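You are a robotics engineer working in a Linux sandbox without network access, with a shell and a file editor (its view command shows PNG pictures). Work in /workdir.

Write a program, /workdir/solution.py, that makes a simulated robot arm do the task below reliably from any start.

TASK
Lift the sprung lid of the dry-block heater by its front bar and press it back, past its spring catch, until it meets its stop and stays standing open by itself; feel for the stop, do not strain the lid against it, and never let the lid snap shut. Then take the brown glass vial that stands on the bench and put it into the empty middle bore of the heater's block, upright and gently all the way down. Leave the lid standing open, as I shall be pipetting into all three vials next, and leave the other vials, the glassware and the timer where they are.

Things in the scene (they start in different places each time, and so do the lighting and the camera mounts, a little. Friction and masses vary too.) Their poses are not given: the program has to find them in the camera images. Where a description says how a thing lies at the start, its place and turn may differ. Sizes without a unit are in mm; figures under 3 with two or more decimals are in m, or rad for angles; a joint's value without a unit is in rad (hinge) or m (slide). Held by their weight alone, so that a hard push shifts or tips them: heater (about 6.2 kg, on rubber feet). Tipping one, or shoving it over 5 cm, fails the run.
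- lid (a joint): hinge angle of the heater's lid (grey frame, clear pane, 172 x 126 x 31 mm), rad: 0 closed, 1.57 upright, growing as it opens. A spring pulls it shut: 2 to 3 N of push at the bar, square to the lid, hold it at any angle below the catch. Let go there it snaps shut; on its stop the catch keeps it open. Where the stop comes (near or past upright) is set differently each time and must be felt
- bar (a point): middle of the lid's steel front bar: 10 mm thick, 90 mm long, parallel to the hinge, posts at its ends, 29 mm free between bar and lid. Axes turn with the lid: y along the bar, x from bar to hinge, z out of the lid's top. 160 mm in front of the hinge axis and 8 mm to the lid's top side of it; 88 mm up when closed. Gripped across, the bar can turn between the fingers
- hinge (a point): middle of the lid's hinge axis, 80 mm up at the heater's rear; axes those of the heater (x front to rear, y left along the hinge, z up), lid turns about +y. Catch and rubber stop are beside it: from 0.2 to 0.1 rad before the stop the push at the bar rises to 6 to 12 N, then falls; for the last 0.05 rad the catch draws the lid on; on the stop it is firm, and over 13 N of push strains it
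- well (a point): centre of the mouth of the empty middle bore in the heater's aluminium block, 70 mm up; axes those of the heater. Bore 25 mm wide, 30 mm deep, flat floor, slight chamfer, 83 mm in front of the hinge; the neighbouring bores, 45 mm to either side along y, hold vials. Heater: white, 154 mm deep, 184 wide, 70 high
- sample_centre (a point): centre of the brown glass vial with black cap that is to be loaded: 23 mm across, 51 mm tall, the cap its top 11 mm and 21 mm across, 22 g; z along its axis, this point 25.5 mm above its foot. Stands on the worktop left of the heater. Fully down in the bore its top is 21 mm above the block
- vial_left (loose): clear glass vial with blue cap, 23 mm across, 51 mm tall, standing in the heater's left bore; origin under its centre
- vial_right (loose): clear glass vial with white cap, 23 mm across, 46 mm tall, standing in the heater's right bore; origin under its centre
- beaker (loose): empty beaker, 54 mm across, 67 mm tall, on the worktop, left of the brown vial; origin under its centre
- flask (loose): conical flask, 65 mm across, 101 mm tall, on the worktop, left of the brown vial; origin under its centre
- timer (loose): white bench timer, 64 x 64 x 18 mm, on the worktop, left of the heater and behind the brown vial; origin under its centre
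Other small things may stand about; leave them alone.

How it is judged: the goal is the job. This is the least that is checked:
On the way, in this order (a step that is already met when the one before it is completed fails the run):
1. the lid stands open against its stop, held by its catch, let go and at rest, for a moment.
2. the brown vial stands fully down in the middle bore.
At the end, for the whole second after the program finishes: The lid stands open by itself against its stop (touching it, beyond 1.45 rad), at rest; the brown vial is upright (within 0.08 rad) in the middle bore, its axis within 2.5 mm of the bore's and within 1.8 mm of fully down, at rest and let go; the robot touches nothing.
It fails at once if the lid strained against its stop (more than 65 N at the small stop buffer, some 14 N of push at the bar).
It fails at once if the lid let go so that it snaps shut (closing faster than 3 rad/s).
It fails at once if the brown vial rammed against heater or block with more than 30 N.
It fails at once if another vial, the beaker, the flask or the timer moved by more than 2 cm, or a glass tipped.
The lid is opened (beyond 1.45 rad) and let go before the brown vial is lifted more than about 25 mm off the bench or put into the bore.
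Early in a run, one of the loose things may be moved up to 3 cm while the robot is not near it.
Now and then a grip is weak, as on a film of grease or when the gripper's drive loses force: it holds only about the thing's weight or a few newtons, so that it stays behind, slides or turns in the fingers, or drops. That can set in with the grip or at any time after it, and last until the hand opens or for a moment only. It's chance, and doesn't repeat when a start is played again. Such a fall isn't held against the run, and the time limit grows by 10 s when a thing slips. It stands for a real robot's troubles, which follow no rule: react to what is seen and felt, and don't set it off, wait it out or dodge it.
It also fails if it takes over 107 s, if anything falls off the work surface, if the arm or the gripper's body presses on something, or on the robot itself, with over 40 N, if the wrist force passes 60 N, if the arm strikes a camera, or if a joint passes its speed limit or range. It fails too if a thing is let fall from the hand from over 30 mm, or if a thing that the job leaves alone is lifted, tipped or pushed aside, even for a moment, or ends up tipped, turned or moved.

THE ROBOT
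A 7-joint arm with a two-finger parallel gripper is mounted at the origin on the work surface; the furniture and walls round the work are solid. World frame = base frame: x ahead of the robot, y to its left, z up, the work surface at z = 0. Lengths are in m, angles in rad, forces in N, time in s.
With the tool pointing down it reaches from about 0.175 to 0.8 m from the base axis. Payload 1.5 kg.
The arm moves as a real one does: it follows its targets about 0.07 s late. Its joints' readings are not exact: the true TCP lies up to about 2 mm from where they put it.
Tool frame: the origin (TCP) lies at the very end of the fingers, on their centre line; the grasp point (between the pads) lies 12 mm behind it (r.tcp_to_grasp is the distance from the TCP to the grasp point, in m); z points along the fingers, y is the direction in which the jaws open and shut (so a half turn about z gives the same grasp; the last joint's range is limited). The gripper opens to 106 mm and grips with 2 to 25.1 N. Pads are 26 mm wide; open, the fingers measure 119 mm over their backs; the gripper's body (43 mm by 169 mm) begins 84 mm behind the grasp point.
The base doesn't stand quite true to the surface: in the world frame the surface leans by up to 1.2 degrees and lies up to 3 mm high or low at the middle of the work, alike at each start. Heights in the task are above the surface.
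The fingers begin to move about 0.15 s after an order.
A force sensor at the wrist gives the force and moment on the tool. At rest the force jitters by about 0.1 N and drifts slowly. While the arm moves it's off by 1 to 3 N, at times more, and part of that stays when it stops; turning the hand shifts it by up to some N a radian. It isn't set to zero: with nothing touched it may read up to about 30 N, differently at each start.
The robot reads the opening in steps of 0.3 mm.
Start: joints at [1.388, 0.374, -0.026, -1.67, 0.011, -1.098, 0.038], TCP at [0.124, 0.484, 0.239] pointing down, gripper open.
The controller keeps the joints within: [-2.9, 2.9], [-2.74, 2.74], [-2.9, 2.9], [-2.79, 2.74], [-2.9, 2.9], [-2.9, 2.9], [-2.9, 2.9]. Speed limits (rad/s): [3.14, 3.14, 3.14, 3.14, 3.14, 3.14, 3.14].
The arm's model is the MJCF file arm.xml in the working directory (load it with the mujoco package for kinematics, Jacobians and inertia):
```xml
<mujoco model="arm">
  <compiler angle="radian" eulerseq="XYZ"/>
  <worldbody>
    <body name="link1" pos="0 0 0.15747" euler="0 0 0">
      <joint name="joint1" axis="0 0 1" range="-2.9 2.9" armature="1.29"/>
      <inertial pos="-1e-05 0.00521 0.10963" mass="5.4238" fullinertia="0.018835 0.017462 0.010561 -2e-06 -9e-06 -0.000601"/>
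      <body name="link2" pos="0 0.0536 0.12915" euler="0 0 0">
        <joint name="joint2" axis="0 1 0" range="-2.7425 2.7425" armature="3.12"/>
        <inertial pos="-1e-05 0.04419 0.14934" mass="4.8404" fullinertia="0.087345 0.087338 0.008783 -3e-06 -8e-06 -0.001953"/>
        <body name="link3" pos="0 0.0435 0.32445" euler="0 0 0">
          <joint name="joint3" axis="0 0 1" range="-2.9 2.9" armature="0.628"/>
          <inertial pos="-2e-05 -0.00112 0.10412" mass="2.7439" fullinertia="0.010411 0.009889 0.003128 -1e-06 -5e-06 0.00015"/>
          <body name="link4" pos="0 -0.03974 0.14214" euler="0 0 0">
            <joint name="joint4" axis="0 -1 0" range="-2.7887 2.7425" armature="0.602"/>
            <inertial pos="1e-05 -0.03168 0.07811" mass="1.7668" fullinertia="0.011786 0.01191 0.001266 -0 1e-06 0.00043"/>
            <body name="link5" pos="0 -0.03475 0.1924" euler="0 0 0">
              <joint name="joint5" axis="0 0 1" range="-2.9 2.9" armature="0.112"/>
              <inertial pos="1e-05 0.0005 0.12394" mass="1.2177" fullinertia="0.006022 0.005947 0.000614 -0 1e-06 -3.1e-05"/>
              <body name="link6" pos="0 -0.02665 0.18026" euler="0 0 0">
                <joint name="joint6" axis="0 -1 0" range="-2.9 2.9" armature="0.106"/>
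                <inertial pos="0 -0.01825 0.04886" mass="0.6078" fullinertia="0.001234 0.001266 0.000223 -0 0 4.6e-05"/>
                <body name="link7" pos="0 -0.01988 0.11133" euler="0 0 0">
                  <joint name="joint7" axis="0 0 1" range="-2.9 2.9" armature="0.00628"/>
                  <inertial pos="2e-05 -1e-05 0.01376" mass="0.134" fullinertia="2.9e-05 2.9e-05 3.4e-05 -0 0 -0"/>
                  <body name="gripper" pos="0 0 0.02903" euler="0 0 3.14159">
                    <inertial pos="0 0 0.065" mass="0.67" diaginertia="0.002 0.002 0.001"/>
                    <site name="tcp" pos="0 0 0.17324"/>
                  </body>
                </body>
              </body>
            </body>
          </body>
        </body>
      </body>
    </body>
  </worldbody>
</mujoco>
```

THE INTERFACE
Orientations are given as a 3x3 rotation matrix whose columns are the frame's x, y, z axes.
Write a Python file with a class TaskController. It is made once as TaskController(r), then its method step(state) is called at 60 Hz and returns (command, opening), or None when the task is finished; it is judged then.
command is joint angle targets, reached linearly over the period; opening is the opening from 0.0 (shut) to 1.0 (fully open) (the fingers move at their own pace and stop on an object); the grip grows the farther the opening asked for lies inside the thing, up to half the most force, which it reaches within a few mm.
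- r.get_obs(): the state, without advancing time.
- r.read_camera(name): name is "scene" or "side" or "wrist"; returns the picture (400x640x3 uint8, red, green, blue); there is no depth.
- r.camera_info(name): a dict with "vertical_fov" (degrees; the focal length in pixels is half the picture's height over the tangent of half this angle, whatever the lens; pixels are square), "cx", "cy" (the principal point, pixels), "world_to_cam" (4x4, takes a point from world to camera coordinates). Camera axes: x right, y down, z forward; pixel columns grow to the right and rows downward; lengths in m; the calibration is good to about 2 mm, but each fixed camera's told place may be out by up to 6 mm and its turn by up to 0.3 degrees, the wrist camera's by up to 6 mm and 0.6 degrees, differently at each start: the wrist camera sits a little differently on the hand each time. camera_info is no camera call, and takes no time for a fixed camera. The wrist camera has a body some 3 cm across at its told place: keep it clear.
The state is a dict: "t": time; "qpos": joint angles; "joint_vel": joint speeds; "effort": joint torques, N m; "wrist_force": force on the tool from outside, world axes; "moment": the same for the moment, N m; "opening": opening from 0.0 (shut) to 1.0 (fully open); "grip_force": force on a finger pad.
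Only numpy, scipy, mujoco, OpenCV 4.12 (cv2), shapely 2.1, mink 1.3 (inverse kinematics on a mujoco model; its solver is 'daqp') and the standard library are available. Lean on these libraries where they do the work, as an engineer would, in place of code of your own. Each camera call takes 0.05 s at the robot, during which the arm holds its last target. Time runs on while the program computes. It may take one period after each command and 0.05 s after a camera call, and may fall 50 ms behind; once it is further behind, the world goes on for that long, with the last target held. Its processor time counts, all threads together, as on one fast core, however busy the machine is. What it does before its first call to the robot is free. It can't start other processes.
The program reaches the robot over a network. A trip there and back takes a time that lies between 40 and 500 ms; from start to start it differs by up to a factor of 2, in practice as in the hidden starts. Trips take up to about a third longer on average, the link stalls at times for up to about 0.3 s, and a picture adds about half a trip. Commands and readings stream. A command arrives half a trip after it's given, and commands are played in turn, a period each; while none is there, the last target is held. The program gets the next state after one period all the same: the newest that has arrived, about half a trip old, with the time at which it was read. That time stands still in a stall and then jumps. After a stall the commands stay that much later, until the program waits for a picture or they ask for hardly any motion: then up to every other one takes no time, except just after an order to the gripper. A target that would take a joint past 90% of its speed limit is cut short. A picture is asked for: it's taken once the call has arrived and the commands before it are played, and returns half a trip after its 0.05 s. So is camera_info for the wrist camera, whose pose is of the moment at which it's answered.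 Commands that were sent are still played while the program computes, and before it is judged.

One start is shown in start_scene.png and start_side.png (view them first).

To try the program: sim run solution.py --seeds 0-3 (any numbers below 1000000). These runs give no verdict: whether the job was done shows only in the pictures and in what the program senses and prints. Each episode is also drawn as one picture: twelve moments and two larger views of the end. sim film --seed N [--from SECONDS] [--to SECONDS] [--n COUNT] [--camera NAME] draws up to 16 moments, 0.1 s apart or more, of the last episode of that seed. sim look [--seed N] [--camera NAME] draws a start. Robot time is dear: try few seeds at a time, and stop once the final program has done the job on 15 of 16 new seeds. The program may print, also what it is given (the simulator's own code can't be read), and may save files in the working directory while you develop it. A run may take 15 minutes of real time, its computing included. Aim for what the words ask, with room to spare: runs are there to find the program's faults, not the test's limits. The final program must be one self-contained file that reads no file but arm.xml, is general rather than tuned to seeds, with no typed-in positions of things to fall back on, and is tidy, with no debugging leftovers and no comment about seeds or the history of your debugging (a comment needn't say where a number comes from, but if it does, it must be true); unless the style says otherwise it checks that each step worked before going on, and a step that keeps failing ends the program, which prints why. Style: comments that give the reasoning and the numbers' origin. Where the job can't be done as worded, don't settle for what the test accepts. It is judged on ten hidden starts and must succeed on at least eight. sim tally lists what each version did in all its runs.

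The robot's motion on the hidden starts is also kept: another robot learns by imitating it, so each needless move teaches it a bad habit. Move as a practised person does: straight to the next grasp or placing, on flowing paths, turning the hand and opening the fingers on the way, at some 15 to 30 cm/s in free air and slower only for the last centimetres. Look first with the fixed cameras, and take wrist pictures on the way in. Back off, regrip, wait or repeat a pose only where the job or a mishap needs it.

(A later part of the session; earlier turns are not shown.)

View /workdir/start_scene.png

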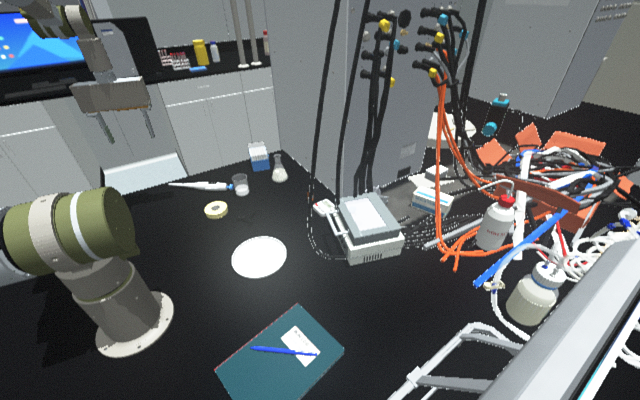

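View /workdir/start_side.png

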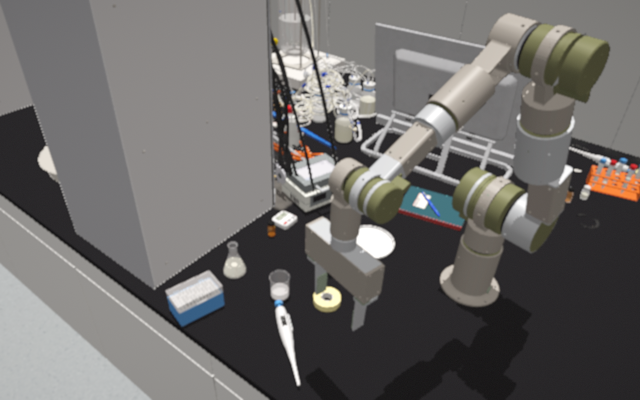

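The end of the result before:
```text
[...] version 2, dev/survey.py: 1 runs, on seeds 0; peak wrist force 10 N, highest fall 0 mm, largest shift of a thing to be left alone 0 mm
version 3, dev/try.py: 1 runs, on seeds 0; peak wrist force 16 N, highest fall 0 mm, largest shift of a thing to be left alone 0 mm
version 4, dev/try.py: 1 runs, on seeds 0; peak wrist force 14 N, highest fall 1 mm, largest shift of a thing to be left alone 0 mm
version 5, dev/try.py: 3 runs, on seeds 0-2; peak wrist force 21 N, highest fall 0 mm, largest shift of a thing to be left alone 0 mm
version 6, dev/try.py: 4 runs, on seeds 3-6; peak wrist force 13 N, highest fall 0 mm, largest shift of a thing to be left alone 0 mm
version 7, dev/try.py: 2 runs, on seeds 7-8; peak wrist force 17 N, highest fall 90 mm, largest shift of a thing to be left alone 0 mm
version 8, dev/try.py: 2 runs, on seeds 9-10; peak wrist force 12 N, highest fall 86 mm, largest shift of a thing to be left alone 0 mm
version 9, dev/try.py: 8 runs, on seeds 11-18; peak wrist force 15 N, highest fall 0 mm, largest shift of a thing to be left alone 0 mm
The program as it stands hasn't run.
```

```bash
cd /workdir && sed -n 270,600p solution.py
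```

```bash
cd /workdir && cat dev/harness.py dev/inject.py dev/rep.py dev/t11.py dev/ins.py
```

```text
# ------------------------------------------------------------------------------------------ vision

class View:
    """A picture with its camera's pose and pinhole model."""

    def __init__(self, image, info, pose):
        self.image, self.pose, self.eye = image.astype(np.float32), pose, pose[:3, 3]
        self.grey = cv2.transform(self.image, np.full((1, 3), 1 / 3))
        self.focal = image.shape[0] / 2 / np.tan(np.radians(info["vertical_fov"]) / 2)
        self.centre = np.array([info["cx"], info["cy"]])

    def pixels(self, points, pose=np.eye(4)):
        seen = apply(np.linalg.solve(self.pose, pose), points)
        return self.focal * seen[..., :2] / seen[..., 2:] + self.centre

    def point_at(self, pixel, height):
        """The point seen in a pixel, if it is at a given height above the bench."""
        ray = self.pose[:3, :3] @ np.append((pixel - self.centre) / self.focal, 1)
        return self.eye + ray * (height - UP @ (self.eye - BENCH_Z * Z)) / (UP @ ray)


def project_outline(view, outline, pose):
    """An outline's points, their pixels, and the unit normals towards the brighter side."""
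    strokes = outline(within(pose, view.eye))
    pixels = view.pixels(strokes, pose)
    return strokes[:, 0], pixels[:, 0], unit(pixels[:, 1] - pixels[:, 0])[:, ::-1] * [1, -1]


def best_shift(view, grey, outline, pose, search):
    """The shift of a thing, of up to `search` along each of its axes, that lays most of its outline
    on edges.  Each point's vote saturates, so that a few glaring edges cannot outvote many faint ones."""
    points, pixels, normals = project_outline(view, outline, pose)
    pitch = 2 * np.median(np.linalg.norm(apply(pose, points) - view.eye, axis=1)) / view.focal  # two pixels
    shifts = pitch * np.array(list(product(*(range(-n, n + 1) for n in np.int_(np.array(search) / pitch)))))
    spots = view.pixels(points + shifts[:, None], pose).astype(np.float32)
    smooth = cv2.GaussianBlur(grey, (0, 0), 1.5)
    gradient = cv2.merge([cv2.Sobel(smooth, cv2.CV_32F, dx, 1 - dx, scale=1 / 8) for dx in (1, 0)])
    slopes = np.einsum("spk,pk->sp", cv2.remap(gradient, spots, None, cv2.INTER_LINEAR), normals)
    return shifts[np.tanh(slopes / 10).sum(axis=1).argmax()]


def find_edges(grey, pixels, normals, reach):
    """The steepest rise in brightness along each normal, to a fraction of a pixel, and whether
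    it is a true edge (inside the picture and well above its noise)."""
    steps = np.arange(-reach - 2, reach + 2.01, 0.5)
    along = normals[:, ::-1] * [-1, 1]
    spots = (pixels[:, None, None] + steps[:, None, None] * normals[:, None, None]
             + np.arange(-1, 2)[:, None] * along[:, None, None])
    profile = map_coordinates(grey, [spots[..., 1], spots[..., 0]], order=1, mode="nearest").mean(axis=2)
    slope = 2 * gaussian_filter1d(profile, 1.5, axis=1, order=1)[:, 3:-3]
    best = slope[:, 1:-1].argmax(axis=1) + 1
    before, peak, after = (slope[np.arange(len(best)), best + k] for k in (-1, 0, 1))
    offset = steps[3:-3][best] + 0.25 * (before - after) / np.minimum(before - 2 * peak + after, -1e-6)
    inside = np.all((pixels > 3) & (pixels < np.array(grey.shape[::-1]) - 4), axis=1)
    return pixels + offset[:, None] * normals, inside & (peak >= np.maximum(before, after)) & (peak > 4)


def fit_outline(view, outline, guess, sigma, search, grey=None):
    """Refine a thing's pose.  `sigma` is the guess's uncertainty (shift and turn, in the thing's
    frame).  Returns the pose and its support: the share of the outline that lies on edges."""
    grey = view.grey if grey is None else grey
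    sigma = np.array(sigma)
    x = np.append(best_shift(view, grey, outline, guess, search), np.zeros(3)) / sigma
    noise = 0.3  # of an edge's place, in pixels

    def misfit(x):
        return np.sum((view.pixels(points[ok], guess @ nudge(x * sigma)) - found[ok]) * normals[ok], axis=1)

    def residuals(x):
        # Cauchy loss on the edges, some of which belong to shadows or cables; plain squares on the prior.
        error = misfit(x) / scale
        return np.append(np.sign(error) * np.sqrt(np.log1p(error ** 2)) * scale / noise, x)

    for reach, scale in ((5, 1.0), (3, 0.4), (2, noise)):
        points, pixels, normals = project_outline(view, outline, guess @ nudge(x * sigma))
        found, ok = find_edges(grey, pixels, normals, reach)
        x = least_squares(residuals, x, method="lm", ftol=1e-3, max_nfev=60).x
    return guess @ nudge(x * sigma), np.sum(np.abs(misfit(x)) < 0.8) / len(points)


def find_heater(view):
    """Find the shut heater by its pane: a bright rectangle of known size in a plan view."""
    cell, origin = 0.002, np.array([0.1, -0.7])  # the plan covers all that is in reach ahead
    grid = origin + cell * np.moveaxis(np.indices((400, 700)), 0, -1)
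    pixels = view.pixels(np.dstack([grid, BENCH_Z + grid @ BENCH_SLOPE + PANE[3]]))
    plan = cv2.remap(view.grey, pixels.astype(np.float32), None, cv2.INTER_LINEAR).T
    size = np.array([PANE[1] - PANE[0], 2 * PANE[2]])
    panes = []
    for level in range(110, 255, 8):  # the lighting decides which level parts pane from frame
        mask = cv2.morphologyEx((plan > level).astype(np.uint8), cv2.MORPH_OPEN, np.ones((3, 3)))
        for contour in cv2.findContours(mask, cv2.RETR_LIST, cv2.CHAIN_APPROX_SIMPLE)[0]:
            area = cv2.contourArea(contour) * cell ** 2 / size.prod()
            if 0.6 < area < 1.4:
                corners = origin + cell * cv2.boxPoints(cv2.minAreaRect(contour))
                short, long = sorted(np.diff(corners[:3], axis=0), key=np.linalg.norm)
                misfit = np.abs(np.linalg.norm([short, long], axis=1) / size - 1).sum() + abs(area - 1)
                middle = corners.mean(axis=0)
                rear = short * np.sign(short @ middle)  # the bar is on the robot's side
                panes.append((misfit, upright(on_bench(middle), np.arctan2(rear[1], rear[0]))))
    for _, pane in sorted(panes, key=lambda p: p[0])[:6]:
        guess = pane @ frame(-(PANE[0] + PANE[1]) / 2 * X)
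        heater, support = fit_outline(view, shut_lid_outline, guess,
                                      [0.01, 0.01, LOCKED, LOCKED, LOCKED, 0.1], (0.004, 0.004, 0))
        if support > 0.5:
            return heater
    raise Failure("the scene camera does not show the heater")


def brown_spots(view, heater):
    """Where brown patches of the vial's size stand on the bench or on the heater, largest first."""
    red, green, blue = cv2.split(cv2.GaussianBlur(view.image, (0, 0), 0.7))
    tint = red - blue
    # In the amber glass, green lies 40 to 85 % of the way down from red to blue: neither yellow nor red.
    mask = (tint > np.maximum(22, 0.25 * red)) & (red - green > 0.4 * tint) & (red - green < 0.85 * tint)
    _, _, stats, centres = cv2.connectedComponentsWithStats(mask.astype(np.uint8))
    middle, spots = 0.017, []  # height of the middle of the brown that shows
    for pixel, count in zip(centres[1:], stats[1:, cv2.CC_STAT_AREA]):
        x, y, _ = within(heater, view.point_at(pixel, WELL[2] + middle))
        floor = WELL[2] if DECK[0] < x < DECK[1] and abs(y) < DECK[2] else 0
        point = view.point_at(pixel, floor + middle)
        area = count * (np.linalg.norm(point - view.eye) / view.focal) ** 2
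        if 5e-5 < area < 1.6e-3 and 0.2 < np.hypot(*point[:2]) < 0.75:  # from a crescent to a blurred whole
            spots.append((area, on_bench(point, floor)))
    return [point for _, point in sorted(spots, key=lambda spot: -spot[0])]


def fit_vial(view, spot, may_lie):
    """The vial's pose near a brown spot, and the fit's support."""
    red, _, blue = cv2.split(view.image)
    # In red, glass and label are brighter than the bench; on the white heater only the tint tells.
    grey = red if spot[2] < WELL[2] / 2 else red - blue
    fits = [fit_outline(view, standing_outline, upright(spot), [0.01, 0.01] + [LOCKED] * 4, (0.018, 0.018, 0), grey)]
    if may_lie:
        for yaw in np.linspace(0, 2 * np.pi, 16, endpoint=False):
            guess = upright(spot + VIAL_RADIUS * UP, yaw) @ turn(np.pi / 2 * Y) @ frame(-SHOULDER / 2 * Z)
            fits.append(fit_outline(view, lying_outline, guess,
                                    [LOCKED, 0.01, 0.01, 0.15, LOCKED, LOCKED], (0, 0.012, 0.016), grey))
    return max(fits, key=lambda fit: fit[1])


def cap_in_bore(view, heater):
    """Whether the black cap shows where a vial that is fully down has it.  In a plan view at that
    height its dark disc has a radius of 10 mm; on the block's top, 30 mm nearer, it would seem 11.4."""
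    cell = 0.0005
    grid = cell * (np.moveaxis(np.indices((81, 81)), 0, -1) - 40)
    pixels = view.pixels(np.dstack([grid, np.full((81, 81), WELL[2] - BORE_DEPTH + VIAL_HEIGHT)]), heater)
    red = cv2.remap(view.image[..., 0], pixels.astype(np.float32), None, cv2.INTER_LINEAR)
    radius = np.linalg.norm(grid, axis=2)
    cap, block = np.median(red[radius < 0.006]), np.median(red[radius > 0.017])
    dark = (red < cap + 0.2 * (block - cap)) & (radius < 0.017)
    return (cap < 0.55 * block and cell * np.sqrt(dark.sum() / np.pi) < 0.011
            and np.linalg.norm(grid[dark].mean(axis=0)) < 0.003)


# ----------------------------------------------------------------------------------------- control

class TaskController:
    """The job is one generator, `run`, that sets the hand's target and the jaws' gap and yields
    once per control period."""

    def __init__(self, r):
        self.r = r
        model = mujoco.MjModel.from_xml_path("arm.xml")
        self.arm, self.measured = mink.Configuration(model), mink.Configuration(model)
        self.reach = mink.FrameTask("tcp", "site", position_cost=1.0, orientation_cost=0.5)
        # The spare freedom goes to keeping the arm in one plane, elbow up.
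        self.posture = mink.PostureTask(model, cost=[0, 0, 0.003, 0, 0.003, 0, 0])
        self.posture.set_target(np.zeros(model.nq))
        self.limits = [mink.ConfigurationLimit(model, min_distance_from_limits=0.03),
                       mink.VelocityLimit(model, {model.joint(j).name: 2.4 for j in range(model.njnt)})]
        self.state = r.get_obs()
        self.arm.update(self.state["qpos"])
        self.target, self.gap = self.hand(), JAW_SPAN
        self.forces = deque(maxlen=3)
        self.free_force = self.state["wrist_force"]  # what the sensor reads with nothing touched
        self.lens = self.mount = None                # of the wrist camera
        self.heater, self.lid_angle = None, 0.0
        self.overviews = []                          # fixed cameras' pictures, newest first
        self.last_seen = None                        # where the vial was, once it has been touched
        self.job = self.run()

    def step(self, state):
        self.state = state
        self.forces.append(state["wrist_force"])
        try:
            next(self.job)
        except StopIteration:
            return None
        except Failure as why:
            print(f"Stopped: {why}.")
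            return None
        self.reach.set_target(mink.SE3.from_matrix(self.target))
        velocity = mink.solve_ik(self.arm, [self.reach, self.posture], DT, "daqp", 1e-4, limits=self.limits)
        self.arm.integrate_inplace(velocity, DT)
        return self.arm.q.copy(), self.gap / JAW_SPAN

    def run(self):
        self.overviews = [self.fixed_view("scene")]
        self.heater = find_heater(self.overviews[0])
        self.calibrate_wrist()
        yield from self.persist(self.open_lid, 3)
        yield from self.persist(self.load_vial, 4)
        print("Done: the lid stands open and the vial is in the middle bore.")

    def persist(self, task, tries):
        for attempt in range(tries):
            try:
                return (yield from task(again=attempt > 0))
            except Mishap as why:
                print(f"Mishap at {self.state['t']:.1f} s: {why}.")
        raise Failure(f"{task.__name__} failed {tries} times")

    # -- senses

    def hand(self):
        self.measured.update(self.state["qpos"])
        return self.measured.get_transform_frame_to_world("tcp", "site").as_matrix()

    def jaw_gap(self):
        return self.state["opening"] * JAW_SPAN

    def force(self):
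        return np.mean(self.forces, axis=0)

    def fixed_view(self, name):
        info = self.r.camera_info(name)
        return View(self.r.read_camera(name), info, np.linalg.inv(info["world_to_cam"]))

    def wrist_view(self):
        """A wrist picture.  Its pose comes from the joints just after, so the arm must be still."""
        for _ in range(4):
            yield from self.wait(0.1)  # the arm is 0.07 s behind its target
            image = self.r.read_camera("wrist")
            self.state = self.r.get_obs()
            if np.abs(self.state["joint_vel"]).max() < 0.06:
                break
        self.free_force = self.state["wrist_force"]
        return View(image, self.lens, self.hand() @ self.mount)

    def calibrate_wrist(self):
        """The camera's told place is up to 6 mm and 0.6 degrees out; the fingers show the truth."""
        self.lens = self.r.camera_info("wrist")
        view = View(self.r.read_camera("wrist"), self.lens, np.linalg.inv(self.lens["world_to_cam"]))
        fingers = finger_outline(self.jaw_gap())
        hand, support = fit_outline(view, lambda eye: fingers, self.hand(), [0.004] * 3 + [0.006] * 3, [0.008] * 3)
        if support < 0.5:
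            raise Failure("the wrist camera does not show the fingers")
        self.mount = np.linalg.solve(hand, view.pose)

    def clearance(self, hand):
        """How far the gripper's body (size: task) and the camera are from cabinet, lid and heater."""
        corners = product((-0.0215, 0.0215), np.linspace(-0.0845, 0.0845, 9), (-0.096, -0.125, -0.155))
        lid = lid_frame(self.heater, self.lid_angle)
        gaps = []
        for points, radius in ((np.array(list(corners)), 0), (self.mount[None, :3, 3], 0.015)):
            points = apply(hand, points)
            gaps += [box_distance(points, *CABINET) - radius,
                     box_distance(within(lid, points), (-0.165, -0.086, -0.009), (0.005, 0.086, 0.023)) - radius,
                     box_distance(within(self.heater, points), (DECK[0], -DECK[2], 0), DECK[1:]) - radius]
        return min(gaps)

    # -- motions

    def wait(self, seconds, until=lambda: False):
        """Hold still; returns whether `until` came true in time."""
        for _ in range(round(seconds / DT)):
            if until():
                return True
            yield
        return False

    def glide(self, *legs, blend=0.45, turn_rate=1.6, carrying=False):
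        """Move along legs without stopping between them, minding bumps and the load.  The usual
        `turn_rate` is half the joints' speed limit."""
        poses = plan_path(self.target, legs, blend, turn_rate)
        # Motion alone shows as up to 5 N; a load left over from the last step is no bump either.
        allowed = 12 + np.linalg.norm(self.force() - self.free_force)
        for i, self.target in enumerate(poses):
            yield
            if np.linalg.norm(self.force() - self.free_force) > allowed:
                self.target = self.hand()
                raise Mishap("the hand bumped into something")
            if carrying and self.vial_lost():
                self.last_seen = self.hand()[:3, 3]
                for self.target in [poses[min(i + k, len(poses) - 1)] for k in (1, 2, 3, 3, 4, 4, 5, 5, 5)]:
                    yield  # brake along the path
                raise Mishap("the vial slipped from the fingers")

    def grip(self, name, least, most):
        """Close on a thing of a known thickness.  A sound grip reaches 12.5 N; a weak one is
        taken again, once."""
        wide = self.gap
        for last in (False, True):
            self.gap = 0
            firm = yield from self.wait(0.9, lambda: self.state["grip_force"] > 10)
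            if not least < self.jaw_gap() < most:
                self.gap = wide
                yield from self.wait(0.5)
                raise Mishap(f"the fingers missed the {name}")
            if firm or last:
                return
            self.gap = wide
            yield from self.wait(0.8, lambda: self.jaw_gap() > wide - 0.003)

    def vial_lost(self):
        return self.jaw_gap() < 0.017  # the cap, its thinnest part, is 21 mm across

    # -- the lid

    def open_lid(self, again):
        look = bar_grasp(self.heater, 0, back=0.085)
        self.gap = 0.026  # 8 mm to spare on each side of the bar; the rear finger fits the 29 mm gap
        if again:
            yield from self.glide((self.target @ frame(-0.04 * Z), 0.15), (look, TRAVEL))
        else:
            # A straight line would cut in close to the base and fold the elbow: swing round it a little.
            middle = (self.target[:3, 3] + look[:3, 3]) / 2
            middle[:2] *= max(1, 0.38 / np.hypot(*middle[:2]))
            yield from self.glide((middle, TRAVEL), (look, TRAVEL), blend=0.7)
        view = yield from self.wrist_view()
        heater, support = fit_outline(view, shut_lid_outline, self.heater,
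                                      [0.01, 0.01, 0.003, 0.005, 0.005, 0.05], (0.02, 0.02, 0))
        if support < 0.55:
            raise Mishap("the wrist camera does not show the shut lid")
        self.heater = heater
        yield from self.glide((bar_grasp(heater, 0, back=0.025), 0.2), (bar_grasp(heater, 0), 0.08), blend=0.35)
        yield from self.grip("bar", 0.008, 0.012)
        yield from self.swing_lid()
        # If the lid follows the opening finger, that was not the stop yet.
        for _ in range(3):
            yield from self.feel_for_stop()
```

```text

# ---- development harness (appended to a copy of the program) ----
import pickle as _pk, time as _tm
_Base = TaskController
_fit0 = fit_outline; _fits = []
def fit_outline(view, outline, guess, sigma, *a, **k):
    p, q = _fit0(view, outline, guess, sigma, *a, **k); _fits.append((outline.__name__, guess, p, q)); return p, q
class _Rec:
    def __init__(s, r, owner): s._r, s._o = r, owner
    def __getattr__(s, k): return getattr(s._r, k)
    def read_camera(s, n):
        im = s._r.read_camera(n); o = s._r.get_obs()
        s._o._pics.append(dict(cam=n, img=im, q=o['qpos'], t=o['t'], op=o['opening'], v=o['joint_vel'],
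            info=s._r.camera_info(n) if n != 'wrist' else s._o.lens))
        return im
class TaskController(_Base):
    def __init__(s, r):
        s._pics, s._log = [], []
        np.set_printoptions(precision=4, suppress=True)
        super().__init__(_Rec(r, s))
    def step(s, st):
        try: out = super().step(st)
        except Exception:
            import traceback; print(traceback.format_exc()); out = None
        if out is None:
            print(' '.join(f'{n[:6]}:{q:.2f}' for n, g, p, q in _fits if n != 'lying_outline')); keep = {k: v for k, v in vars(s).items() if isinstance(v, (np.ndarray, float, dict))}
            name = f'/workdir/data/run_{_tm.time_ns()}.pkl'; print(name)
            _pk.dump(dict(log=s._log, pics=s._pics, vars=keep, fits=_fits), open(name, 'wb'))
        else:
            g, names = s.job, []
            while g is not None and hasattr(g, 'gi_code'): names.append(g.gi_code.co_name); g = g.gi_yieldfrom
            s._log.append((dict(st), out[0].copy(), out[1], '/'.join(names[2:]), s.lid_angle))
        return out

_H=TaskController
class TaskController(_H):
    n=0
    def step(s,st):
        out=super().step(st)
        if out is not None and (s.n or WHERE in s._log[-1][3]):
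            s.n+=1
            if AT*60<s.n<=AT*60+12: return out[0],0.028/0.106
        return out
from util import *
class C: pass
for k in range(-int(sys.argv[1]),0):
    d=load(k); L=d['log']; H=[p for n,g,p,q in d['fits'] if n=='shut_lid_outline'][-1]
    sel=lambda w:[l for l in L if w in l[3]]
    fs=sel('feel_for_stop'); lg=sel('let_go'); o=f'{k} T={L[-1][0]["t"]:.1f}'
    if lg:
        g=np.array([2*l[0]['grip_force'] for l in fs]); F=np.array([l[0]['wrist_force'] for l in fs+lg]); z=fs[-1][0]['wrist_force']; nx=L[L.index(lg[-1])+8] if 0 else None
        o+=f' stop={fs[-1][4]:.2f} peak={g[20:].max():.1f} onstop={max(2*l[0]["grip_force"] for l in lg+fs[-3:]):.1f} gapmax={max(l[0]["opening"]*106 for l in fs):.1f}'
    sw=sel('swing'); 
    if sw: o+=f' swinggrip={min(l[0]["grip_force"] for l in sw[:50]):.1f}'
    ca=sel('carry')+sel('lower')
    if ca: o+=f' carrygrip={min(l[0]["grip_force"] for l in ca):.1f} gap={min(l[0]["opening"]*106 for l in ca):.1f}'
    lo=sel('lower')
    if lo:
        i=[j for j,l in enumerate(L) if 'lower' in l[3]]; F=np.array([l[0]['wrist_force'] for l in L[i[0]:i[-1]+30]]); F=F-F[:5].mean(0); o+=f' lower={len(lo)/60:.1f}s Fz={F[:,2].max():.1f} Fpre={abs(F[:len(lo)-12]).max():.1f}'
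    c=C(); c.heater=H; c.mount=d['vars']['mount']; cl=[]
    for l in L[::4]: c.lid_angle=l[4]; cl.append(TaskController.clearance(c,fk(l[0]['qpos'])))
    o+=f' clear={min(cl)*1e3:.0f}({L[4*int(np.argmin(cl))][3]})'
    Q=np.array([l[1] for l in L]); o+=f' q4={Q[:,3].min():.2f} qd={abs(np.diff(Q,axis=0)).max()*60:.1f}'
    print(o)
    for n,g,p,q in d['fits'][2:]:
        if n in('<lambda>','cap_outline','deck_outline'): e=np.linalg.solve(g,p); print('      ',n[:6],(e[:3,3]*1e3).round(1),e[:2,2].round(3),end='')
    print()
from util import *
A=[]
for k in range(-int(sys.argv[1]),0):
    d=load(k); F=d['fits']; 
    if len(d['pics'])!=7: continue
    v=wv(d,6); H=F[-1][2]; g=.0005*(np.moveaxis(np.indices((81,81)),0,-1)-40); seat=upright(apply(H,WELL))@frame(.021*Z)
    red=cv2.remap(v.image[...,0],v.pixels(np.dstack([g,0*g[...,0]]),seat).astype(np.float32),None,cv2.INTER_LINEAR); r=np.linalg.norm(g,axis=2); cap,block=np.median(red[r<.006]),np.median(red[r>.017]); dark=(red<cap+.2*(block-cap))&(r<.017)
    vial=F[3][2][:3,3]; H1=F[4][2]; m=upright(apply(H1,WELL)); L=[l for l in d['log'] if 'lower' in l[3]]; held=np.linalg.solve(fk(d['pics'][5]['q']),F[5][2])@frame(-.04*Z)
    print(k,'cap',(g[dark].mean(0)*1e3).round(1),round(cap/block,2),round(.5*np.sqrt(dark.sum()/np.pi),1),'dr',round(np.hypot(*vial[:2])-np.hypot(*H[:2,3]),2),'2nd-1st',(within(m,apply(H,WELL))*1e3).round(1),'floor',(within(m,(fk(L[-1][0]['qpos'])@held)[:3,3])*1e3).round(1),'vial',vial[:2].round(2),'bench',round((H1[2,3]-on_bench(H1[:3,3])[2])*1e3,1),H1[:2,2].round(3))
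    A.append(draw(wv(d,5),lambda e:held_outline(e+.04*Z)-.04*Z,F[5][2],90,5,1))
sheet(A,4)
from util import *
from plot import plot
pan=[]
for k in eval(sys.argv[1]):
    d=load(k); L=[l for l in d['log'] if 'insert' in l[3]]; W=d['vars']['heater']@frame(WELL)
    t=np.array([l[0]['t'] for l in L]); F=np.array([l[0]['wrist_force'] for l in L]); F=(F-F[:5].mean(0))@W[:3,:3]
    P=np.array([within(W,fk(l[0]['qpos'])[:3,3]) for l in L])*1e3; P[:,:2]-=P[-1,:2]
    pan+= [(f'{k} F',t,F),('tcp mm (x,y clipped, z/10)',t,np.c_[P[:,:2].clip(-4,4),P[:,2].clip(-35,70)/10])]
plot(pan,H=220)
```

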